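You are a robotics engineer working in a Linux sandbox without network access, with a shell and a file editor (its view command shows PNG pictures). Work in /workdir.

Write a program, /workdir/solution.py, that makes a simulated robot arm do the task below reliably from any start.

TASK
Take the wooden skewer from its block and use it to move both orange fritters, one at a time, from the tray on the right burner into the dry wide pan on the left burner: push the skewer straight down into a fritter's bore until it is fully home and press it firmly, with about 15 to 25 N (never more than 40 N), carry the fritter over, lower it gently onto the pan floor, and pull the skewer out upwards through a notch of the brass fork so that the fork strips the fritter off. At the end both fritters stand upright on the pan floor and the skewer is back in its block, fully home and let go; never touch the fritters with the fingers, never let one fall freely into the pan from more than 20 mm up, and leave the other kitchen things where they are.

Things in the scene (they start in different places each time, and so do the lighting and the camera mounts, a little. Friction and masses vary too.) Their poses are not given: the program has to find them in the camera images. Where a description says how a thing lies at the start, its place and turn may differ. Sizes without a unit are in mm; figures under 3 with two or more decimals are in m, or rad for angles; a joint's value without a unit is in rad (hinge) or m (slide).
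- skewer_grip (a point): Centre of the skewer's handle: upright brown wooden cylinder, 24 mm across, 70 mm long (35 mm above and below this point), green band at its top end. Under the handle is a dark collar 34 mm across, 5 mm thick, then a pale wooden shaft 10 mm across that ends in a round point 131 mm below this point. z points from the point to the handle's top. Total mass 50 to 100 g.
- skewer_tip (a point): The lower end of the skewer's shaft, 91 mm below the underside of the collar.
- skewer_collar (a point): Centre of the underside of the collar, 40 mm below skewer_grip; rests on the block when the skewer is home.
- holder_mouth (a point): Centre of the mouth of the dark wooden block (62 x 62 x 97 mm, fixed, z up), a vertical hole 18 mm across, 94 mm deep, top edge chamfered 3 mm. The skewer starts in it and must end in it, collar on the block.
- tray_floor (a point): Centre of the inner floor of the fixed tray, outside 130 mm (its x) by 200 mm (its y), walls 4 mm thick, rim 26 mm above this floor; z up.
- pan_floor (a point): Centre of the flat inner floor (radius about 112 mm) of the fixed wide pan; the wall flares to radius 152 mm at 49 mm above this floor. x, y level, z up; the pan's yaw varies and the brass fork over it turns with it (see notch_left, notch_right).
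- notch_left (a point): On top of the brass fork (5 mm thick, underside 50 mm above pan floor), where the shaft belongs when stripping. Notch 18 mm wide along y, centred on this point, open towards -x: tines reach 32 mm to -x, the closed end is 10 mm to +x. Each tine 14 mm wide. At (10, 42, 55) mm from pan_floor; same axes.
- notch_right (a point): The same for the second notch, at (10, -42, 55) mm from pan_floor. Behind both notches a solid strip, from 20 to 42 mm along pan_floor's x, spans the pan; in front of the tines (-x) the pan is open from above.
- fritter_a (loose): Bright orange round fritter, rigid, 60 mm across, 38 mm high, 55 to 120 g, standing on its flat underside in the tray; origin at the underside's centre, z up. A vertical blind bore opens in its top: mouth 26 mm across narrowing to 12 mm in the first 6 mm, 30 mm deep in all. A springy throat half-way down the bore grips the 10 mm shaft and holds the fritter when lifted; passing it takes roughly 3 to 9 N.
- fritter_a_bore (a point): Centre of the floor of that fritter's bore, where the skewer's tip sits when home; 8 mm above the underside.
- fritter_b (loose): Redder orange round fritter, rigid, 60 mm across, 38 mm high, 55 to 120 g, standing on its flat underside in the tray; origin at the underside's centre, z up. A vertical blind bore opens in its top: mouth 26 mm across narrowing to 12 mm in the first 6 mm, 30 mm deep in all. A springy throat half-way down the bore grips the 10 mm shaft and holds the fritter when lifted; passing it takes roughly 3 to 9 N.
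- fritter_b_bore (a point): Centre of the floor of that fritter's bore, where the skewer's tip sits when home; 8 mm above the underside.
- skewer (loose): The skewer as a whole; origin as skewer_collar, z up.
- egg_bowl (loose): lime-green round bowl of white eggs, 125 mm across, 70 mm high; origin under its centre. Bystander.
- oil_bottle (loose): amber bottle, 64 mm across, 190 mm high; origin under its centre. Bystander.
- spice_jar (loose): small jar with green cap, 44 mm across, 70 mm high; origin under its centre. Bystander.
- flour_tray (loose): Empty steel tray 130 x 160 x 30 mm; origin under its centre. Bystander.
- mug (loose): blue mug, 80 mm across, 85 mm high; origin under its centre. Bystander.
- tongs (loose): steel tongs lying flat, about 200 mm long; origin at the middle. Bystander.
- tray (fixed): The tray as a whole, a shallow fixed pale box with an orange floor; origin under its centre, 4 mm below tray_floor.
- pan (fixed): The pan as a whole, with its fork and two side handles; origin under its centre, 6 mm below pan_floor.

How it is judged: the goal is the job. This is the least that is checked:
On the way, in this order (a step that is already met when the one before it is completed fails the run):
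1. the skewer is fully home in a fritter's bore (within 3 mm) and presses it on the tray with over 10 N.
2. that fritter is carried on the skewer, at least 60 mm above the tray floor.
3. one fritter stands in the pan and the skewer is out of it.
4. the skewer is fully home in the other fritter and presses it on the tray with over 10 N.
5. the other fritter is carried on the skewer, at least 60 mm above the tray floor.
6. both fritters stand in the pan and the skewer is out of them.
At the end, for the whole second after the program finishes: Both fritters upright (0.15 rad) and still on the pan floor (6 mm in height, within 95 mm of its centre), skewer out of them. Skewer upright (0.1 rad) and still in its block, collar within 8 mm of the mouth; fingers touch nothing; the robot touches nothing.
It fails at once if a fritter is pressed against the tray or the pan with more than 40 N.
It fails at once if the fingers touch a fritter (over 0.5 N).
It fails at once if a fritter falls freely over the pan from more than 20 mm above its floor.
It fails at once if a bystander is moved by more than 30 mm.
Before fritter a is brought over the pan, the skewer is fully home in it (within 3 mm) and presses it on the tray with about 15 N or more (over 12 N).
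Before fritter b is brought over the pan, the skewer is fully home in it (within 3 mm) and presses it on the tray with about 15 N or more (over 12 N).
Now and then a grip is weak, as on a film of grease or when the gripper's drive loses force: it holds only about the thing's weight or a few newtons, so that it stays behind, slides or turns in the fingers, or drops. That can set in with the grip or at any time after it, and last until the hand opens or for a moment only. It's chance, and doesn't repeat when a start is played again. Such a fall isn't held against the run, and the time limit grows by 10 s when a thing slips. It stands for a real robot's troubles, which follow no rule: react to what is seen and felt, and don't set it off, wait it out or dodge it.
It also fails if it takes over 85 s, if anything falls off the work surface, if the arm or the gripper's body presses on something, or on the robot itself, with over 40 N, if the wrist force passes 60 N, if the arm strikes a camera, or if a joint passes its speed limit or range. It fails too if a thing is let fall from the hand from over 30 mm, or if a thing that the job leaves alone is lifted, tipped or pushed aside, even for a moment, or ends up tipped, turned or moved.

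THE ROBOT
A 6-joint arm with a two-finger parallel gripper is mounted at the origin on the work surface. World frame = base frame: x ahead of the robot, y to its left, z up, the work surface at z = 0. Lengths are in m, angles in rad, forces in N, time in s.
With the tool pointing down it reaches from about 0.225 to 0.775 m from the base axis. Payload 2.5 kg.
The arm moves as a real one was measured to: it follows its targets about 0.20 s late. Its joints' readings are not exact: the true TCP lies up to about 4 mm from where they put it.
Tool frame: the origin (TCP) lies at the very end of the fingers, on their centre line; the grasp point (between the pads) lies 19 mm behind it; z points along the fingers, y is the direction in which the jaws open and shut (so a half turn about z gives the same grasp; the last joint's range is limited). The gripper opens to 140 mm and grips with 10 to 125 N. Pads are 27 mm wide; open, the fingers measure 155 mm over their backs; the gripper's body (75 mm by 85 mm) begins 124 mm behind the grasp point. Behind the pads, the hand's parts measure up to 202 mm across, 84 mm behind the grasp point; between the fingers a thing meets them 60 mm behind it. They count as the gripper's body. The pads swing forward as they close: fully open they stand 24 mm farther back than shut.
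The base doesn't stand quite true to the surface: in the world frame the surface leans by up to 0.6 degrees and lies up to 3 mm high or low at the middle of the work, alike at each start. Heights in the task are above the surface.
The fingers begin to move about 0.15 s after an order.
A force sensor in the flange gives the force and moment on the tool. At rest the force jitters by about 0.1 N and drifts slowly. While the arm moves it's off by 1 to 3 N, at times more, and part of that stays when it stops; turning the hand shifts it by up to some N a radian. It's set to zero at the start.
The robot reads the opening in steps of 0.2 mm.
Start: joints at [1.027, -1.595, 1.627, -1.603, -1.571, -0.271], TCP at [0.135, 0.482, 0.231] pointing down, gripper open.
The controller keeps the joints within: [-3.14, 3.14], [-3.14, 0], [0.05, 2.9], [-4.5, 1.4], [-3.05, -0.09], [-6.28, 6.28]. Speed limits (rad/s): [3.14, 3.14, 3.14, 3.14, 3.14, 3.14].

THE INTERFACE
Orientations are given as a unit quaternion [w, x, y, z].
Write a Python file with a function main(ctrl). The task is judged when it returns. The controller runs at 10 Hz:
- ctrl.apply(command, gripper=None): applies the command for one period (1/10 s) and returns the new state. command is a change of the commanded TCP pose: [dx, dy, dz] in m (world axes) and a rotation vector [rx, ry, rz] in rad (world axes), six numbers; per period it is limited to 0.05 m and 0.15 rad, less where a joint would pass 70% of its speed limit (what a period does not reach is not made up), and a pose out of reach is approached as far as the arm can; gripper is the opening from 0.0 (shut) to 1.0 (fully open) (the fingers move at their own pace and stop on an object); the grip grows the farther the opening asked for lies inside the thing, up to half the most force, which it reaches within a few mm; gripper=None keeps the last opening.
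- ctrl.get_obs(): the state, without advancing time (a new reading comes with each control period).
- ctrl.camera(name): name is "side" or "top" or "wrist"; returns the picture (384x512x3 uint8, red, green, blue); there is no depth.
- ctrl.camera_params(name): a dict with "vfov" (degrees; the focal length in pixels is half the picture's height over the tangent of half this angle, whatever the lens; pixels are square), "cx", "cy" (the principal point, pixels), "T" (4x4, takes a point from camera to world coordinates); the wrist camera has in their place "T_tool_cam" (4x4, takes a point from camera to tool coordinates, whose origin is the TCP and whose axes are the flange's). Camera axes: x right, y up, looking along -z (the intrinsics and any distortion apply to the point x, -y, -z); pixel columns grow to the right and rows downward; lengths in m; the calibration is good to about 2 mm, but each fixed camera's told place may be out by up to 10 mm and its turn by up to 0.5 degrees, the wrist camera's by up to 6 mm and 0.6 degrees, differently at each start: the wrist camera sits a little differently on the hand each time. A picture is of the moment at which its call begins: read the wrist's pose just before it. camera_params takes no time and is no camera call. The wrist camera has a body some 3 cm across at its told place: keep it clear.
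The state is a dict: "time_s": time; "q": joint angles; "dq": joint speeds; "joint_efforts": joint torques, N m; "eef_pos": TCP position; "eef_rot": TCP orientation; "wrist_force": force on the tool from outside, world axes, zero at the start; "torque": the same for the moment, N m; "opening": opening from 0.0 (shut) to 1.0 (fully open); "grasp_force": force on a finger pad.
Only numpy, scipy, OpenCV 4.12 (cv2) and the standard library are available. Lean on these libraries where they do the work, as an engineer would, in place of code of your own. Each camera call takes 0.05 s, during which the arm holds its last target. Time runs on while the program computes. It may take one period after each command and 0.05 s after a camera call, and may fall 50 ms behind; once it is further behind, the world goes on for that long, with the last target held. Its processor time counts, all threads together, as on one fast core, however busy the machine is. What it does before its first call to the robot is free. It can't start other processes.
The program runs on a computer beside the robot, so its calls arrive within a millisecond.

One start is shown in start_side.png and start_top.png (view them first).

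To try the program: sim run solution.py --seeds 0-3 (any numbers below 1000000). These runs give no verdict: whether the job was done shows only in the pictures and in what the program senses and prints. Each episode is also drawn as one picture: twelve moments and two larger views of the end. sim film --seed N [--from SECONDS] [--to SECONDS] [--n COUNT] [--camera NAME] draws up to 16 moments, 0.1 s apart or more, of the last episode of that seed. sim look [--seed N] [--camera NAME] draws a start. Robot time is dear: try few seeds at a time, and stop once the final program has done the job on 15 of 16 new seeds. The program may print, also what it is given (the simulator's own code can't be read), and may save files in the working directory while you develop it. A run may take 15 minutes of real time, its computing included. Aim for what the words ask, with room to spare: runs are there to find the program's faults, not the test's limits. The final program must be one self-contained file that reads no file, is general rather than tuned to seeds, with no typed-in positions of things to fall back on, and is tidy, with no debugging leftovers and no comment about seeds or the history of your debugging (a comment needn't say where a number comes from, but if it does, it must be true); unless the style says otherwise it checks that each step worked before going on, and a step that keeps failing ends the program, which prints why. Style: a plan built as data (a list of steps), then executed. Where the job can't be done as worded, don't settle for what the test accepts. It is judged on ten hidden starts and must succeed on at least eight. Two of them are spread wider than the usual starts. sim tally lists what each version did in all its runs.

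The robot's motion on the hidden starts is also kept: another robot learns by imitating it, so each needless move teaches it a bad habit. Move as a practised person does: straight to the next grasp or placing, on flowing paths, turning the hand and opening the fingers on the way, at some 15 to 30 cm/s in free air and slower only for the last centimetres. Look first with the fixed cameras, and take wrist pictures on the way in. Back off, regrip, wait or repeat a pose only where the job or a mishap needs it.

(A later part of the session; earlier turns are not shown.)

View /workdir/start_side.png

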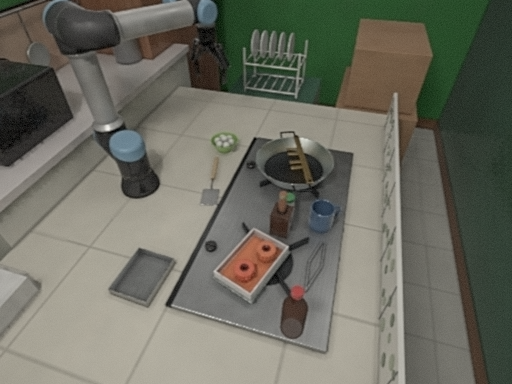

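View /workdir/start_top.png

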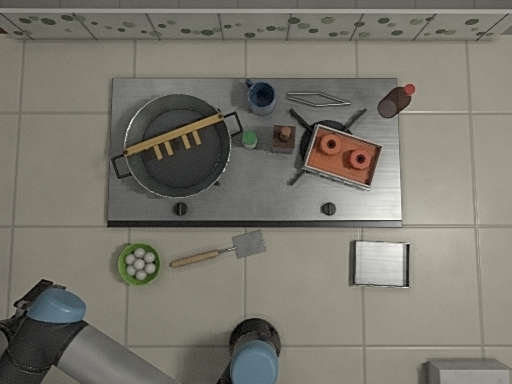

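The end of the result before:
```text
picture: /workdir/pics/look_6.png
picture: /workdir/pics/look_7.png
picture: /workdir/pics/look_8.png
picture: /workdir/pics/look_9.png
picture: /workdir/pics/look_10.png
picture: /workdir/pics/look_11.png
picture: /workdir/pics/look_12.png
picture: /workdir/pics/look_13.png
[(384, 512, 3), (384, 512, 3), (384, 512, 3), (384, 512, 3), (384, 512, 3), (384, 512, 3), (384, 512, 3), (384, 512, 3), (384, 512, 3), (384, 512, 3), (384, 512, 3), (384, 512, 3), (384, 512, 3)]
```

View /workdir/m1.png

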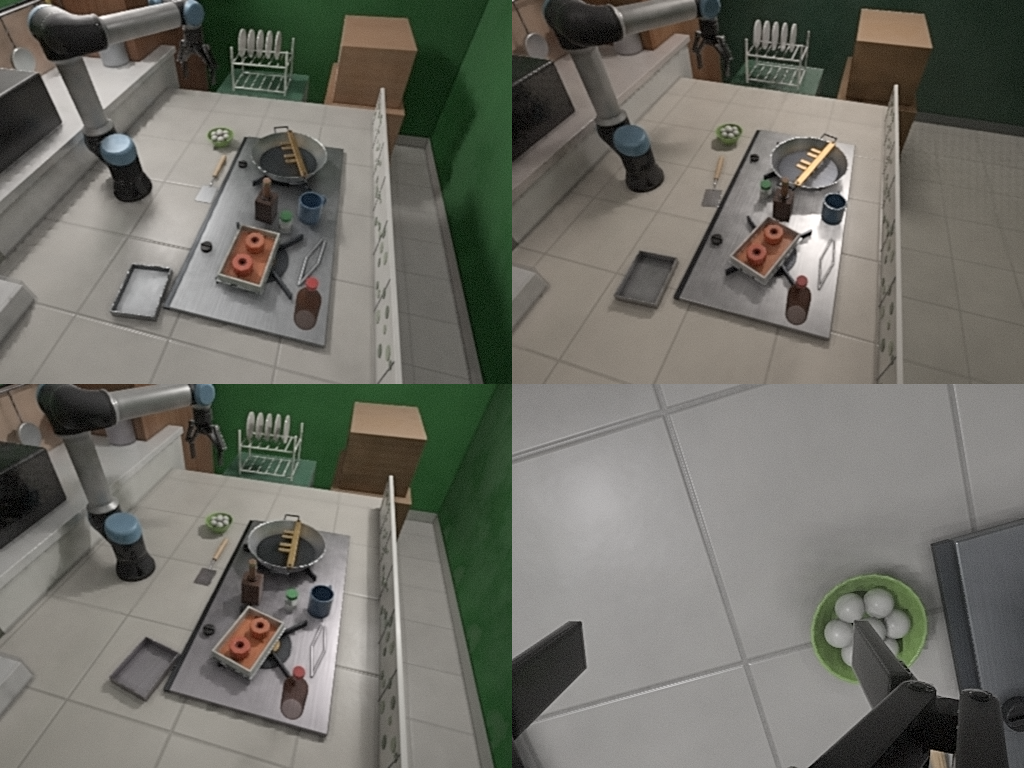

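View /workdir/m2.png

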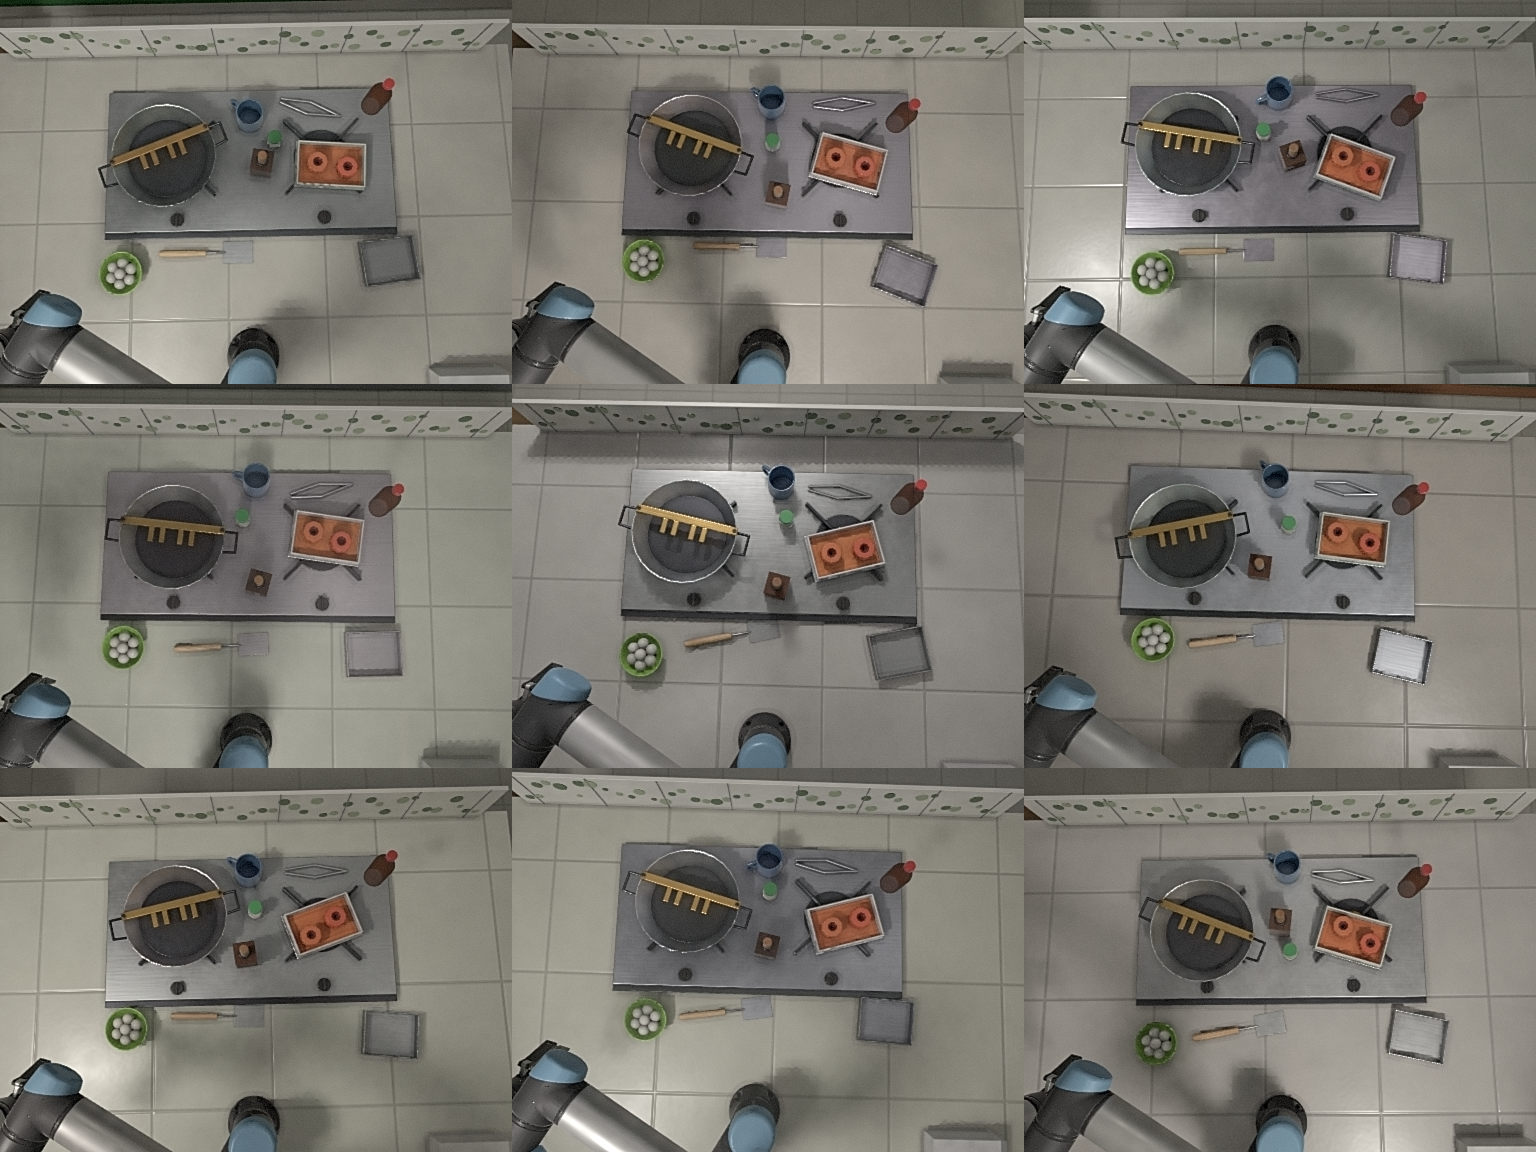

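```bash
cd /workdir; mkdir -p d; cat > probe0.py <<'E'
import numpy as np, pickle, time, os
def main(ctrl):
    o=ctrl.get_obs()
    D={'obs':o,'p':{n:ctrl.camera_params(n) for n in('side','top','wrist')},'im':{n:ctrl.camera(n) for n in('side','top','wrist')}}
    np.set_printoptions(precision=4,suppress=True)
    print(o);print(D['p'])
    n=len([f for f in os.listdir('d') if f.startswith('s0_')])
    pickle.dump(D,open(f'd/s0_{time.time():.3f}.pkl','wb'))
E
sim run probe0.py --seeds 1-2; ls d pics
```

```text
seed 1: ran (1.45 s)
  peaks (forces smoothed over 0.04 s; joint_speed as a share of its limit): {'wrist_N': 0.02, 'joint_speed': 0.0}
  printed:
    {'time_s': 0.0, 'q': array([ 1.0267, -1.5945,  1.6272, -1.6035, -1.5708, -0.2713]), 'dq': array([-0.    ,  0.0001, -0.0004, -0.0006,  0.0014,  0.0006]), 'joint_efforts': array([ -0.2396, -22.3829, -23.7175,  -2.6473,  -0.0113,   0.0038]), 'eef_pos': array([0.1347, 0.4815, 0.2312]), 'eef_rot': array([-0.    ,  0.7967,  0.6044,  0.    ]), 'wrist_force': array([0., 0., 0.]), 'torque': array([0.008 , 0.0053, 0.003 ]), 'grasp_force': 0.0, 'opening': 1.0006857142857142}
    {'side': {'vfov': 60.13836070958098, 'cx': 251.01763989954932, 'cy': 190.41499411543865, 'T': array([[ 0.9681, -0.1498,  0.201 ,  0.7291],
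           [ 0.2487,  0.6755, -0.6941, -0.8139],
           [-0.0318,  0.7219,  0.6912,  0.9036],
           [ 0.    ,  0.    ,  0.    ,  1.    ]])}, 'top': {'vfov': 49.8070475343269, 'cx': 258.6192448013472, 'cy': 179.49286088774292, 'T': array([[-0.0199,  0.9903, -0.1373,  0.3326],
           [-0.9998, -0.0197,  0.0023, -0.0097],
           [-0.0005,  0.1373,  0.9905,  1.2672],
           [ 0.    ,  0.    ,  0.    ,  1.    ]])}, 'wrist': {'vfov': 50.813544154451556, 'cx': 253.93783621595966, 'cy': 199.2906183815507, 'T_tool_cam': array([[ 0.001 ,  0.9731,  0.2303,  0.0767],
           [ 1.    , -0.0007, -0.0013,  0.0223],
           [-0.0011,  0.2303, -0.9731, -0.2233],
           [ 0.    ,  0.    ,  0.    ,  1.    ]])}}
seed 2: ran (1.45 s)
  peaks (forces smoothed over 0.04 s; joint_speed as a share of its limit): {'wrist_N': 0.02, 'joint_speed': 0.0}
  printed:
    {'time_s': 0.0, 'q': array([ 1.0267, -1.5945,  1.6272, -1.6035, -1.5708, -0.2713]), 'dq': array([-0.0001, -0.0003,  0.0006, -0.0004,  0.0011, -0.0004]), 'joint_efforts': array([ -0.2405, -22.3865, -23.7197,  -2.648 ,  -0.0154,  -0.003 ]), 'eef_pos': array([0.1347, 0.4815, 0.2312]), 'eef_rot': array([ 0.    ,  0.7967,  0.6044, -0.    ]), 'wrist_force': array([0., 0., 0.]), 'torque': array([-0.0001,  0.0012,  0.0009]), 'grasp_force': 0.0, 'opening': 1.0006857142857142}
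    {'side': {'vfov': 60.13836070958098, 'cx': 251.01763989954932, 'cy': 190.41499411543865, 'T': array([[ 0.9633, -0.1941,  0.1852,  0.7266],
           [ 0.2682,  0.6848, -0.6776, -0.8074],
           [ 0.0046,  0.7024,  0.7118,  0.9261],
           [ 0.    ,  0.    ,  0.    ,  1.    ]])}, 'top': {'vfov': 49.8070475343269, 'cx': 258.6192448013472, 'cy': 179.49286088774292, 'T': array([[ 0.0141,  0.9908, -0.1344,  0.3476],
           [-0.9994,  0.0182,  0.0293,  0.0054],
           [ 0.0315,  0.1339,  0.9905,  1.2767],
           [ 0.    ,  0.    ,  0.    ,  1.    ]])}, 'wrist': {'vfov': 50.813544154451556, 'cx': 253.93783621595966, 'cy': 199.2906183815507, 'T_tool_cam': array([[ 0.001 ,  0.9731,  0.2303,  0.0767],
           [ 1.    , -0.0007, -0.0013,  0.0223],
           [-0.0011,  0.2303, -0.9731, -0.2233],
           [ 0.    ,  0.    ,  0.    ,  1.    ]])}}
2 run
d:
s0_1799218539.580.pkl
s0_1799218539.743.pkl

pics:
look_1.png
look_10.png
look_11.png
look_12.png
look_13.png
look_2.png
look_3.png
look_4.png
look_5.png
look_6.png
look_7.png
look_8.png
look_9.png
```

```bash
cd /workdir; python3 -c "
import cv2,numpy as np,pickle,glob
fs=sorted(glob.glob('d/s0*'))
D=[pickle.load(open(f,'rb')) for f in fs]
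a=[cv2.resize(d['im']['top'][80:240,100:420,::-1],None,fx=4,fy=4,interpolation=cv2.INTER_CUBIC) for d in D]
cv2.imwrite('m1.png',np.vstack(a))
a=[cv2.resize(d['im']['side'][110:310,180:380,::-1],None,fx=4,fy=4,interpolation=cv2.INTER_CUBIC) for d in D]
cv2.imwrite('m2.png',np.hstack(a))
"
```

View /workdir/m1.png

View /workdir/m2.png

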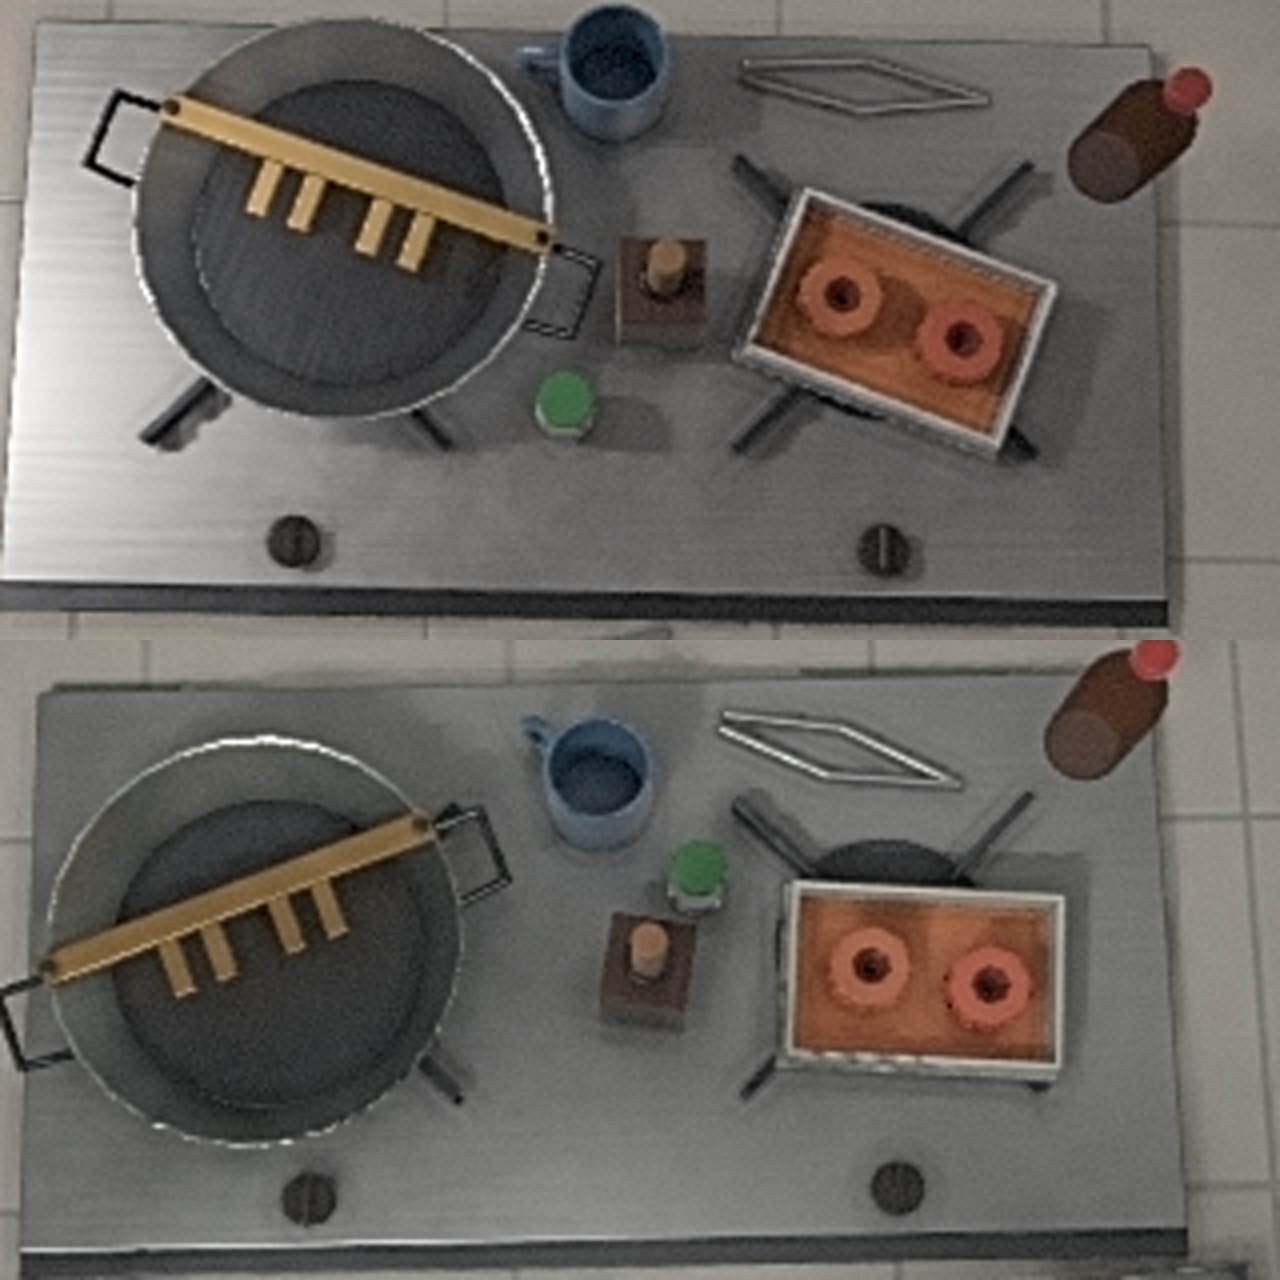

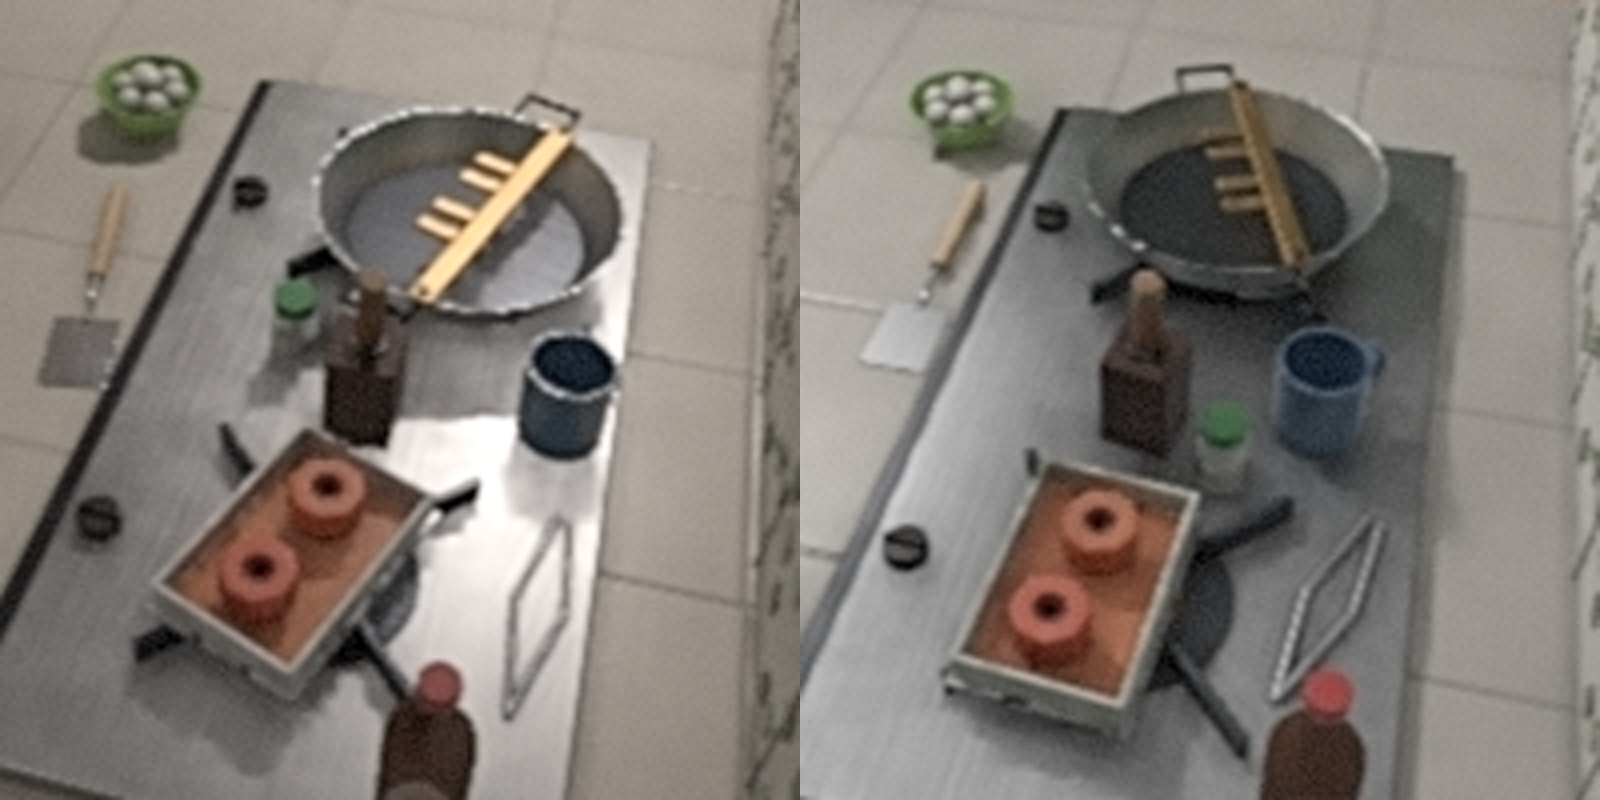

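```bash
cd /workdir; cat > tri.py <<'E'
import cv2,numpy as np,pickle,glob
np.set_printoptions(precision=4,suppress=True)
D=[pickle.load(open(f,'rb')) for f in sorted(glob.glob('d/s0*'))]
def ray(p,uv):
    f=192/np.tan(np.radians(p['vfov']/2));d=np.array([(uv[0]-p['cx'])/f,-(uv[1]-p['cy'])/f,-1]);d=p['T'][:3,:3]@d
    return p['T'][:3,3],d/np.linalg.norm(d)
def tri(rs):
    A=sum(np.eye(3)-np.outer(d,d) for o,d in rs);b=sum((np.eye(3)-np.outer(d,d))@o for o,d in rs);x=np.linalg.solve(A,b)
    return x,[np.linalg.norm(np.cross(x-o,d)) for o,d in rs]
for k,pts in enumerate([[((668,255),(373,280)),((843,292),(327,485)),((962,340),(259,567)),((172,106),(563,133)),((543,236),(422,293)),((565,398),(295,294)),((300,545),(248,190))],[((648,300),(348,287)),((872,325),(300,519)),((992,346),(251,606)),((50,328),(440,88)),((421,185),(497,257)),((698,226),(424,418)),((309,558),(251,216))]]):
  print(D[k]['p']['top']['T'][:3,3])
  for a,b in pts:
    print(tri([ray(D[k]['p']['top'],(100+a[0]/4-.5,80+a[1]/4-.5)),ray(D[k]['p']['side'],(180+b[0]/4-.5,110+b[1]/4-.5))]))
E
python3 tri.py
```

```text
[0.3476 0.0054 1.2767]
(array([ 0.5913, -0.0465,  0.1968]), [np.float64(0.0008652296247305707), np.float64(0.0008652296247305415)])
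(array([ 0.5897, -0.1794,  0.0957]), [np.float64(0.00047951216244979225), np.float64(0.00047951216244981984)])
(array([ 0.5578, -0.2664,  0.0931]), [np.float64(0.0011844428902383628), np.float64(0.0011844428902381533)])
(array([0.7125, 0.3094, 0.1087]), [np.float64(0.0021227284555556504), np.float64(0.0021227284555557085)])
(array([0.6217, 0.0393, 0.1109]), [np.float64(0.0019916015692284547), np.float64(0.001991601569228306)])
(array([0.5082, 0.022 , 0.0952]), [np.float64(0.00013874240288448074), np.float64(0.00013874240288454503)])
(array([0.4033, 0.2178, 0.0362]), [np.float64(0.0008495321424796544), np.float64(0.000849532142479748)])
[ 0.3326 -0.0097  1.2672]
(array([ 0.5536, -0.0212,  0.1672]), [np.float64(0.0004424262793895532), np.float64(0.0004424262793893763)])
(array([ 0.5516, -0.1871,  0.0662]), [np.float64(0.0002869829913261397), np.float64(0.00028698299132634813)])
(array([ 0.5349, -0.2746,  0.0658]), [np.float64(0.001002110917707226), np.float64(0.0010021109177071276)])
(array([0.5601, 0.4155, 0.0768]), [np.float64(0.0008964760992031542), np.float64(0.0008964760992030852)])
(array([0.6606, 0.1435, 0.0803]), [np.float64(0.00034785146844522), np.float64(0.0003478514684451727)])
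(array([ 0.6285, -0.0607,  0.0675]), [np.float64(6.971470755715402e-05), np.float64(6.97147075569681e-05)])
(array([0.3909, 0.238 , 0.0085]), [np.float64(0.00014610460395359602), np.float64(0.0001461046039534808)])
```

```bash
cd /workdir; cat > probe1.py <<'E'
import numpy as np, pickle, time, os
from scipy.spatial.transform import Rotation as R
def main(ctrl):
    o=ctrl.get_obs()
    P={n:ctrl.camera_params(n) for n in('side','top','wrist')}
    s1=P['top']['T'][0,3]<0.34
    h=np.array([.555,-.02] if s1 else [.59,-.045])
    D={'p':P,'im':{n:ctrl.camera(n) for n in('side','top','wrist')},'log':[],'shots':[]}
    cp=o['eef_pos'].copy(); cr=R.from_quat(o['eef_rot'],scalar_first=True)
    down=R.from_quat([0,1,0,0],scalar_first=True)
    def go(p,n,g,every=3):
        nonlocal cp,cr
        p0=cp.copy();rv=(down*cr.inv()).as_rotvec();sp=0
        for i in range(1,n+4):
            u=min(i/n,1);s=u*u*(3-2*u)
            o=ctrl.apply(np.r_[(p-p0)*(s-sp),rv*(s-sp)],g);sp=s
            D['log'].append((p0+(p-p0)*s,o))
            if i%every==0 or i==n+3: D['shots'].append((o,ctrl.camera('wrist')))
        cp=p;cr=down
    go(np.r_[h,.25],27,.45)
    go(np.array([.55,-.22,.25]),10,24/140)
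    go(np.array([.52,.25,.25]),18,24/140)
    pickle.dump(D,open(f'd/p1_{1 if s1 else 2}.pkl','wb'))
E
sim run probe1.py --seeds 1-2; cat > mont.py <<'E'
import cv2,numpy as np
def mont(ims,fn,cols=4,s=1.0):
    ims=[cv2.resize(np.ascontiguousarray(i[...,::-1] if i.ndim==3 else np.dstack([i]*3)),None,fx=s,fy=s,interpolation=cv2.INTER_CUBIC if s>1 else cv2.INTER_AREA) for i in ims]
    while len(ims)%cols: ims.append(ims[0]*0)
    cv2.imwrite(fn,np.vstack([np.hstack(ims[i:i+cols]) for i in range(0,len(ims),cols)]))
E
python3 -c "
from mont import *;import pickle
D=pickle.load(open('d/p1_1.pkl','rb'));mont([s[1] for s in D['shots']][1:21],'m1.png',4,.9)
np.set_printoptions(precision=4,suppress=True,linewidth=200)
for p,o in D['log']: print(round(o['time_s'],2),p,o['eef_pos'],o['wrist_force'].round(1),round(o['opening'],3))
"
```

View /workdir/m1.png

```text
seed 1: ran (8.95 s)
  peaks (forces smoothed over 0.04 s; joint_speed as a share of its limit): {'wrist_N': 1.55, 'joint_speed': 0.26}
seed 2: ran (8.95 s)
  peaks (forces smoothed over 0.04 s; joint_speed as a share of its limit): {'wrist_N': 1.55, 'joint_speed': 0.27}
seed 1 drawn, picture: /workdir/pics/film_4_1.png
seed 2 drawn, picture: /workdir/pics/film_4_2.png
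2 run
0.25 [0.1364 0.4795 0.2313] [0.1349 0.4814 0.2312] [-0.2  0.2 -0.3] 1.001
0.35 [0.1413 0.4737 0.2315] [0.1357 0.4803 0.2312] [-0.3  0.8 -0.1] 0.93
0.45 [0.1491 0.4643 0.2318] [0.1387 0.4768 0.2313] [-0.7  0.9  0. ] 0.751
0.6 [0.1596 0.4518 0.2323] [0.1462 0.468  0.2317] [-0.5  0.7 -0.3] 0.483
0.7 [0.1726 0.4363 0.2329] [0.1534 0.4595 0.2321] [-0.8  0.6 -0.8] 0.451
0.8 [0.1877 0.4182 0.2336] [0.1638 0.4473 0.2325] [-1.1  0.1  0. ] 0.451
0.95 [0.2048 0.3979 0.2343] [0.1813 0.4268 0.2334] [-1.1  0.4 -0.1] 0.451
1.05 [0.2235 0.3755 0.2352] [0.1941 0.4117 0.234 ] [-2.1  0.   0.5] 0.451
1.15 [0.2437 0.3515 0.2361] [0.2103 0.3928 0.2347] [-2.4 -0.4 -1.1] 0.451
1.3 [0.265  0.3261 0.237 ] [0.2348 0.3637 0.2358] [-2.4 -0.3  1. ] 0.451
1.4 [0.2871 0.2996 0.238 ] [0.2513 0.3441 0.2365] [-2.   0.  -0.3] 0.451
1.5 [0.31   0.2724 0.239 ] [0.2712 0.321  0.2374] [-2.7 -0.6 -0.4] 0.451
1.65 [0.3332 0.2447 0.2401] [0.2996 0.287  0.2386] [-3.7  0.4 -0.3] 0.451
1.75 [0.3565 0.2168 0.2411] [0.318  0.2652 0.2394] [-4.  -0.2 -0.4] 0.451
1.85 [0.3797 0.1891 0.2422] [0.3392 0.2403 0.2404] [-3.3 -0.2  1.8] 0.451
2.0 [0.4026 0.1619 0.2432] [0.3688 0.2046 0.2416] [-4.3 -0.6 -0.4] 0.451
2.1 [0.4247 0.1354 0.2442] [0.3872 0.1826 0.2426] [-4.8 -0.3  0.1] 0.451
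2.2 [0.446  0.11   0.2451] [0.4077 0.1584 0.2436] [-4.2 -0.1 -0.9] 0.451
2.35 [0.4662 0.086  0.246 ] [0.4355 0.1246 0.2447] [-5.3 -0.3  0.2] 0.451
2.45 [0.4849 0.0637 0.2469] [0.4521 0.1046 0.2456] [-5.9 -1.   0.2] 0.451
2.55 [0.502  0.0433 0.2476] [0.4699 0.0834 0.2465] [-5.9 -0.2 -0.5] 0.451
2.7 [0.5171 0.0252 0.2483] [0.493  0.0552 0.2474] [-6.5 -0.8  0.5] 0.451
2.8 [0.5301 0.0098 0.2489] [0.5059 0.0395 0.248 ] [-6.8 -0.3  0.7] 0.451
2.9 [ 0.5406 -0.0028  0.2494] [0.519  0.0239 0.2486] [-7.1  0.1 -0.2] 0.451
3.05 [ 0.5484 -0.0122  0.2497] [0.5345 0.005  0.2491] [-6.9 -0.7 -0.4] 0.451
3.15 [ 0.5533 -0.018   0.2499] [ 0.5419 -0.0041  0.2494] [-6.7  0.1  0.3] 0.451
3.25 [ 0.555 -0.02   0.25 ] [ 0.5481 -0.0115  0.2497] [-6.4  0.3 -0.6] 0.451
3.4 [ 0.555 -0.02   0.25 ] [ 0.5531 -0.0177  0.2499] [-7.1 -0.1  0.4] 0.451
3.5 [ 0.555 -0.02   0.25 ] [ 0.5543 -0.0191  0.2499] [-7.2  0.5 -0.3] 0.451
3.6 [ 0.555 -0.02   0.25 ] [ 0.5547 -0.0197  0.25  ] [-7.   0.5 -0.4] 0.451
3.75 [ 0.5549 -0.0256  0.25  ] [ 0.5549 -0.0202  0.25  ] [-6.8  1.  -0.4] 0.451
3.85 [ 0.5545 -0.0408  0.25  ] [ 0.5549 -0.0233  0.25  ] [-7.   1.6 -0.4] 0.38
3.95 [ 0.5539 -0.0632  0.25  ] [ 0.5548 -0.0323  0.25  ] [-7.8  1.2 -1. ] 0.2
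4.1 [ 0.5532 -0.0904  0.25  ] [ 0.5544 -0.0541  0.25  ] [-7.5  1.3 -0.3] 0.172
4.2 [ 0.5525 -0.12    0.25  ] [ 0.5541 -0.0729  0.2501] [-7.4  0.8  0. ] 0.172
4.3 [ 0.5518 -0.1496  0.25  ] [ 0.5538 -0.0975  0.25  ] [-6.7  0.8 -0.2] 0.172
4.45 [ 0.5511 -0.1768  0.25  ] [ 0.5528 -0.1344  0.25  ] [-7.5  0.3  0.3] 0.172
4.55 [ 0.5505 -0.1992  0.25  ] [ 0.5523 -0.1566  0.2501] [-6.2  0.7  0.6] 0.172
4.65 [ 0.5501 -0.2144  0.25  ] [ 0.5516 -0.1791  0.25  ] [-6.6 -0.8  0.2] 0.172
4.8 [ 0.55 -0.22  0.25] [ 0.5507 -0.2042  0.25  ] [-7.  -0.2  0.3] 0.172
4.9 [ 0.55 -0.22  0.25] [ 0.5503 -0.2129  0.25  ] [-7.4 -0.2  0.2] 0.172
5.0 [ 0.55 -0.22  0.25] [ 0.5501 -0.2173  0.2499] [-7.5 -0.4  0.2] 0.172
5.15 [ 0.55 -0.22  0.25] [ 0.55   -0.2194  0.25  ] [-7.1  0.4  0.4] 0.172
5.3 [ 0.5497 -0.2158  0.25  ] [ 0.55   -0.2196  0.25  ] [-7.1  0.2  0.2] 0.172
5.4 [ 0.549  -0.2039  0.25  ] [ 0.5498 -0.2175  0.2499] [-7.2 -0.9  0.1] 0.172
5.5 [ 0.5478 -0.1852  0.25  ] [ 0.5494 -0.2104  0.2499] [-7.2 -1.4  0. ] 0.172
5.65 [ 0.5462 -0.1607  0.25  ] [ 0.5484 -0.1925  0.25  ] [-6.9 -0.8 -0.7] 0.172
5.75 [ 0.5443 -0.1314  0.25  ] [ 0.5475 -0.1759  0.25  ] [-6.9 -0.1 -0.4] 0.172
5.85 [ 0.5422 -0.0981  0.25  ] [ 0.5463 -0.1523  0.25  ] [-7.3 -0.9 -0.2] 0.172
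6.0 [ 0.5399 -0.062   0.25  ] [ 0.544  -0.1136  0.2502] [-8.  -1.6  0.4] 0.172
6.1 [ 0.5375 -0.024   0.25  ] [ 0.5425 -0.0864  0.25  ] [-7.5 -0.6  0. ] 0.172
6.2 [0.535 0.015 0.25 ] [ 0.5407 -0.0532  0.2501] [-7.7  0.3  0.4] 0.172
6.35 [0.5325 0.054  0.25  ] [ 0.5376 -0.0045  0.2502] [-7.7 -0.7 -0.5] 0.172
6.45 [0.5301 0.092  0.25  ] [0.5357 0.0264 0.25  ] [-6.7 -0.8 -0.6] 0.172
6.55 [0.5278 0.1281 0.25  ] [0.5336 0.0612 0.25  ] [-7.3  0.8  0.6] 0.172
6.7 [0.5257 0.1614 0.25  ] [0.5303 0.1089 0.2501] [-8.4 -1.6  0.4] 0.172
6.8 [0.5238 0.1907 0.25  ] [0.5284 0.1365 0.2501] [-7.6  0.3 -1.2] 0.172
6.9 [0.5222 0.2152 0.25  ] [0.5266 0.1652 0.2501] [-7.1  0.1 -0.5] 0.172
7.05 [0.521  0.2339 0.25  ] [0.5239 0.2007 0.2501] [-6.7  0.2 -0.5] 0.172
7.15 [0.5203 0.2458 0.25  ] [0.5225 0.2183 0.2501] [-7.3  1.2  0.1] 0.172
7.25 [0.52 0.25 0.25] [0.5214 0.233  0.25  ] [-7.6  0.6 -0.2] 0.172
7.4 [0.52 0.25 0.25] [0.5204 0.2453 0.25  ] [-7.1  0.3 -0. ] 0.172
7.5 [0.52 0.25 0.25] [0.5201 0.2482 0.25  ] [-7.4  0.3  0.3] 0.172
7.6 [0.52 0.25 0.25] [0.52   0.2493 0.2499] [-7.2  0.2  0. ] 0.172
```

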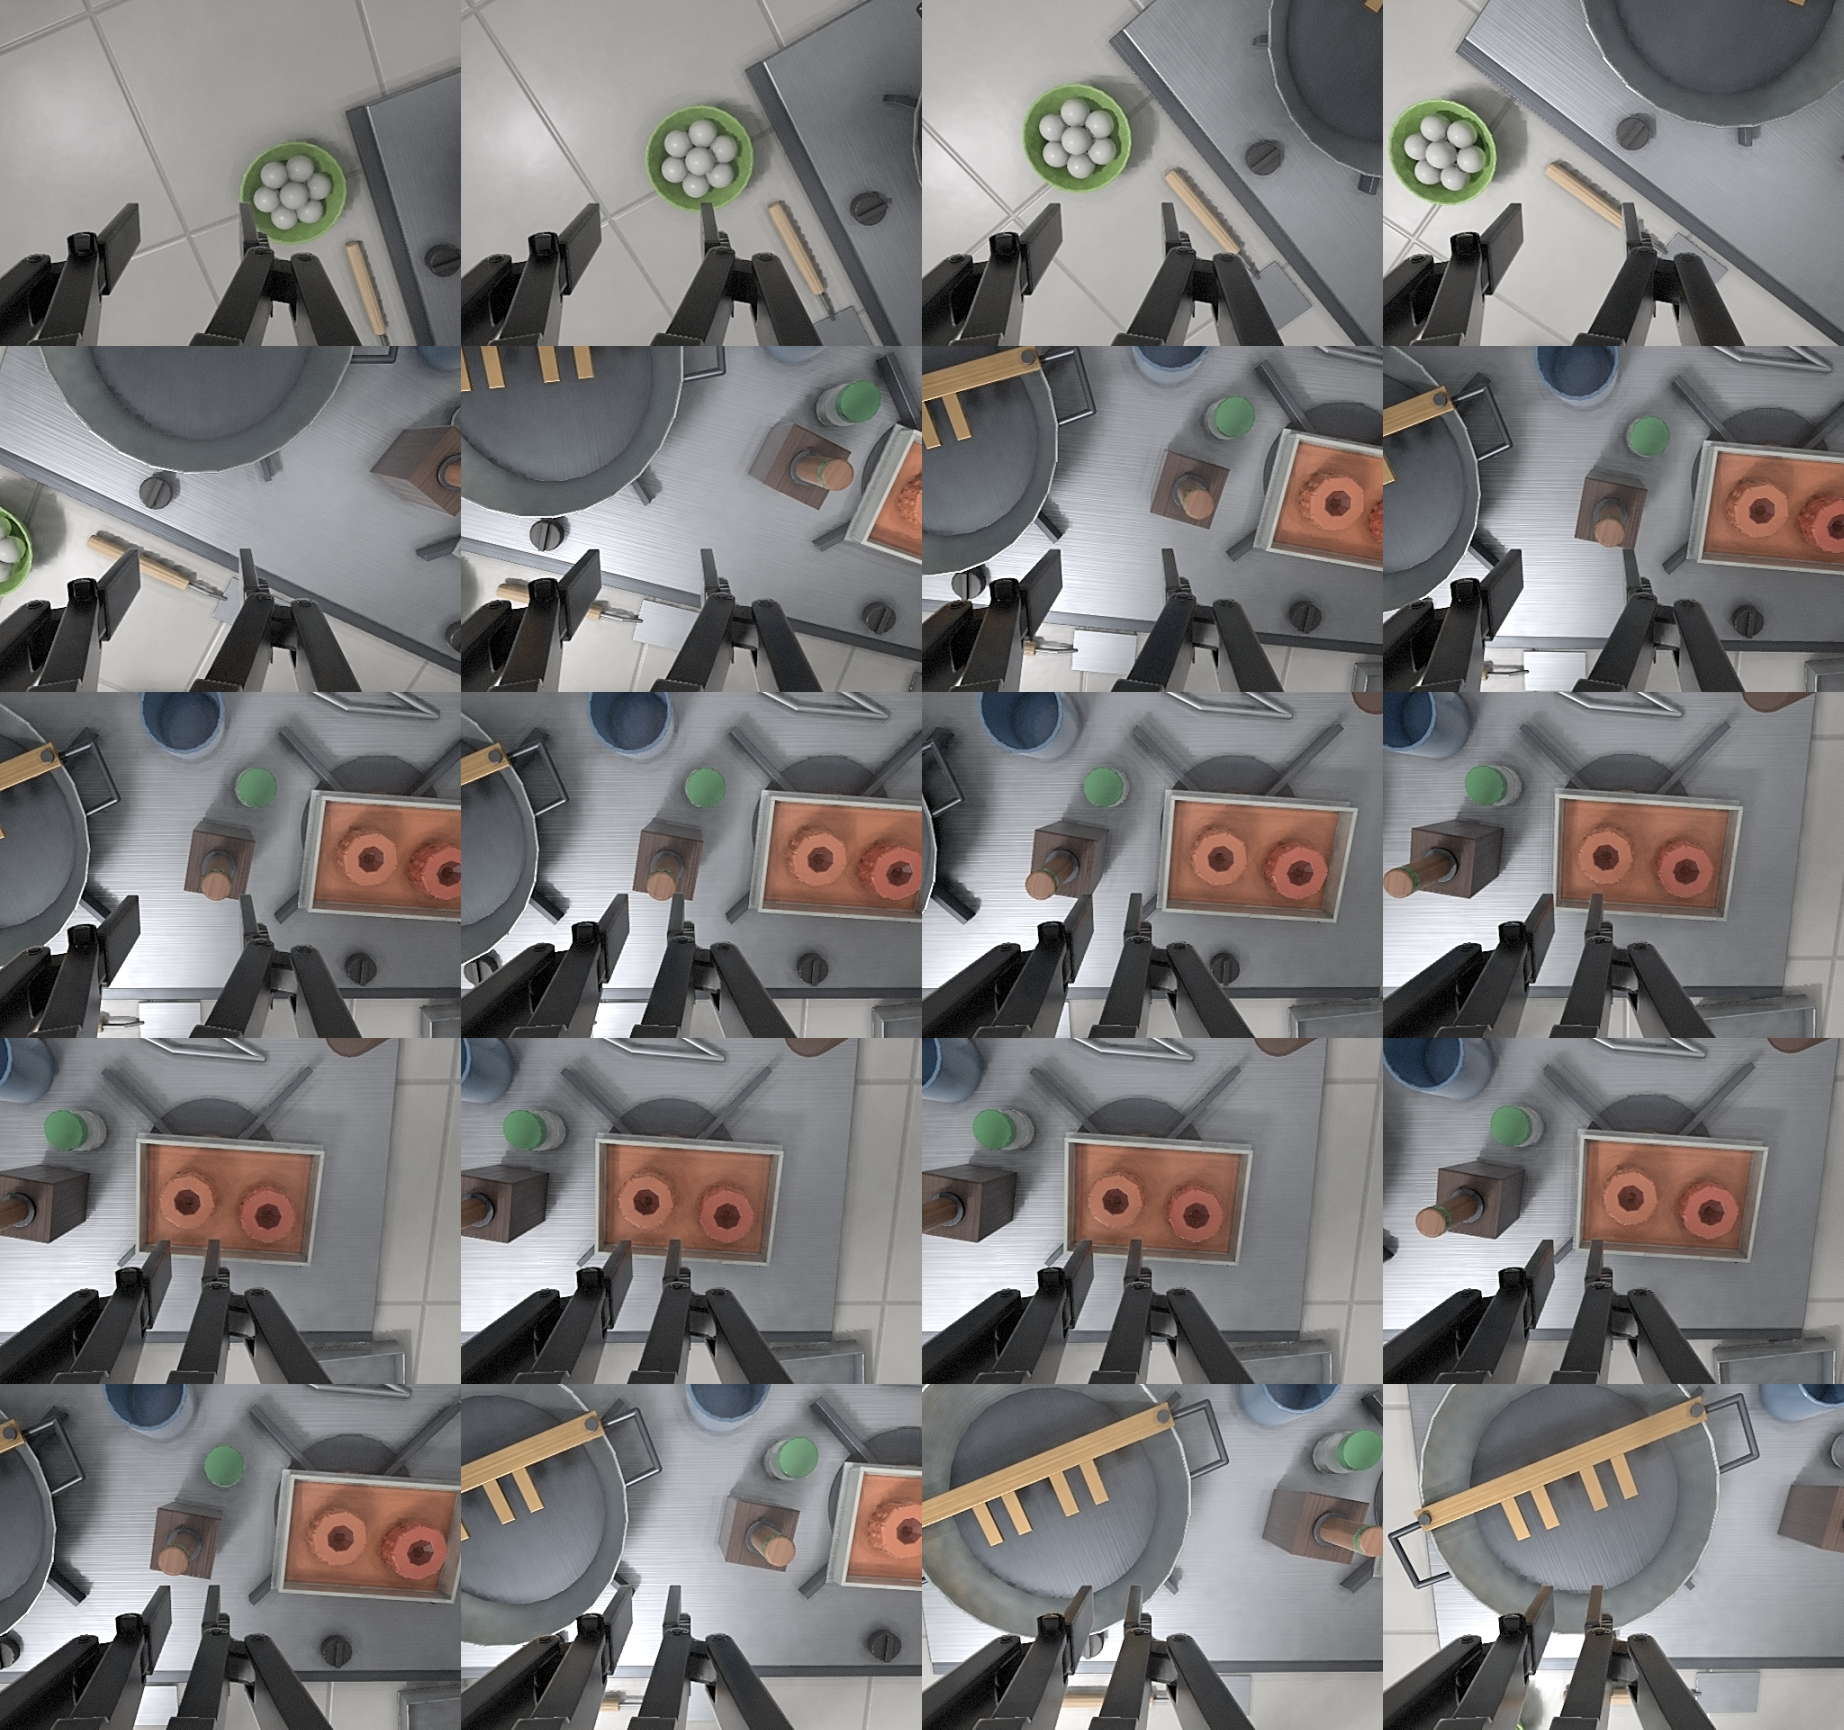

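```bash
cd /workdir; python3 -c "
from mont import *;import pickle
ims=[]
for k in (1,2):
  D=pickle.load(open(f'd/p1_{k}.pkl','rb'));S=[s[1] for s in D['shots']]
  ims+=[S[9][110:310,120:376],S[14][110:310,140:396],S[21][60:260,100:356]]
mont(ims,'m1.png',3,2.5)
mont([s[1] for s in D['shots']][5:23:2],'m2.png',3,1)
"
```

View /workdir/m1.png

View /workdir/m2.png

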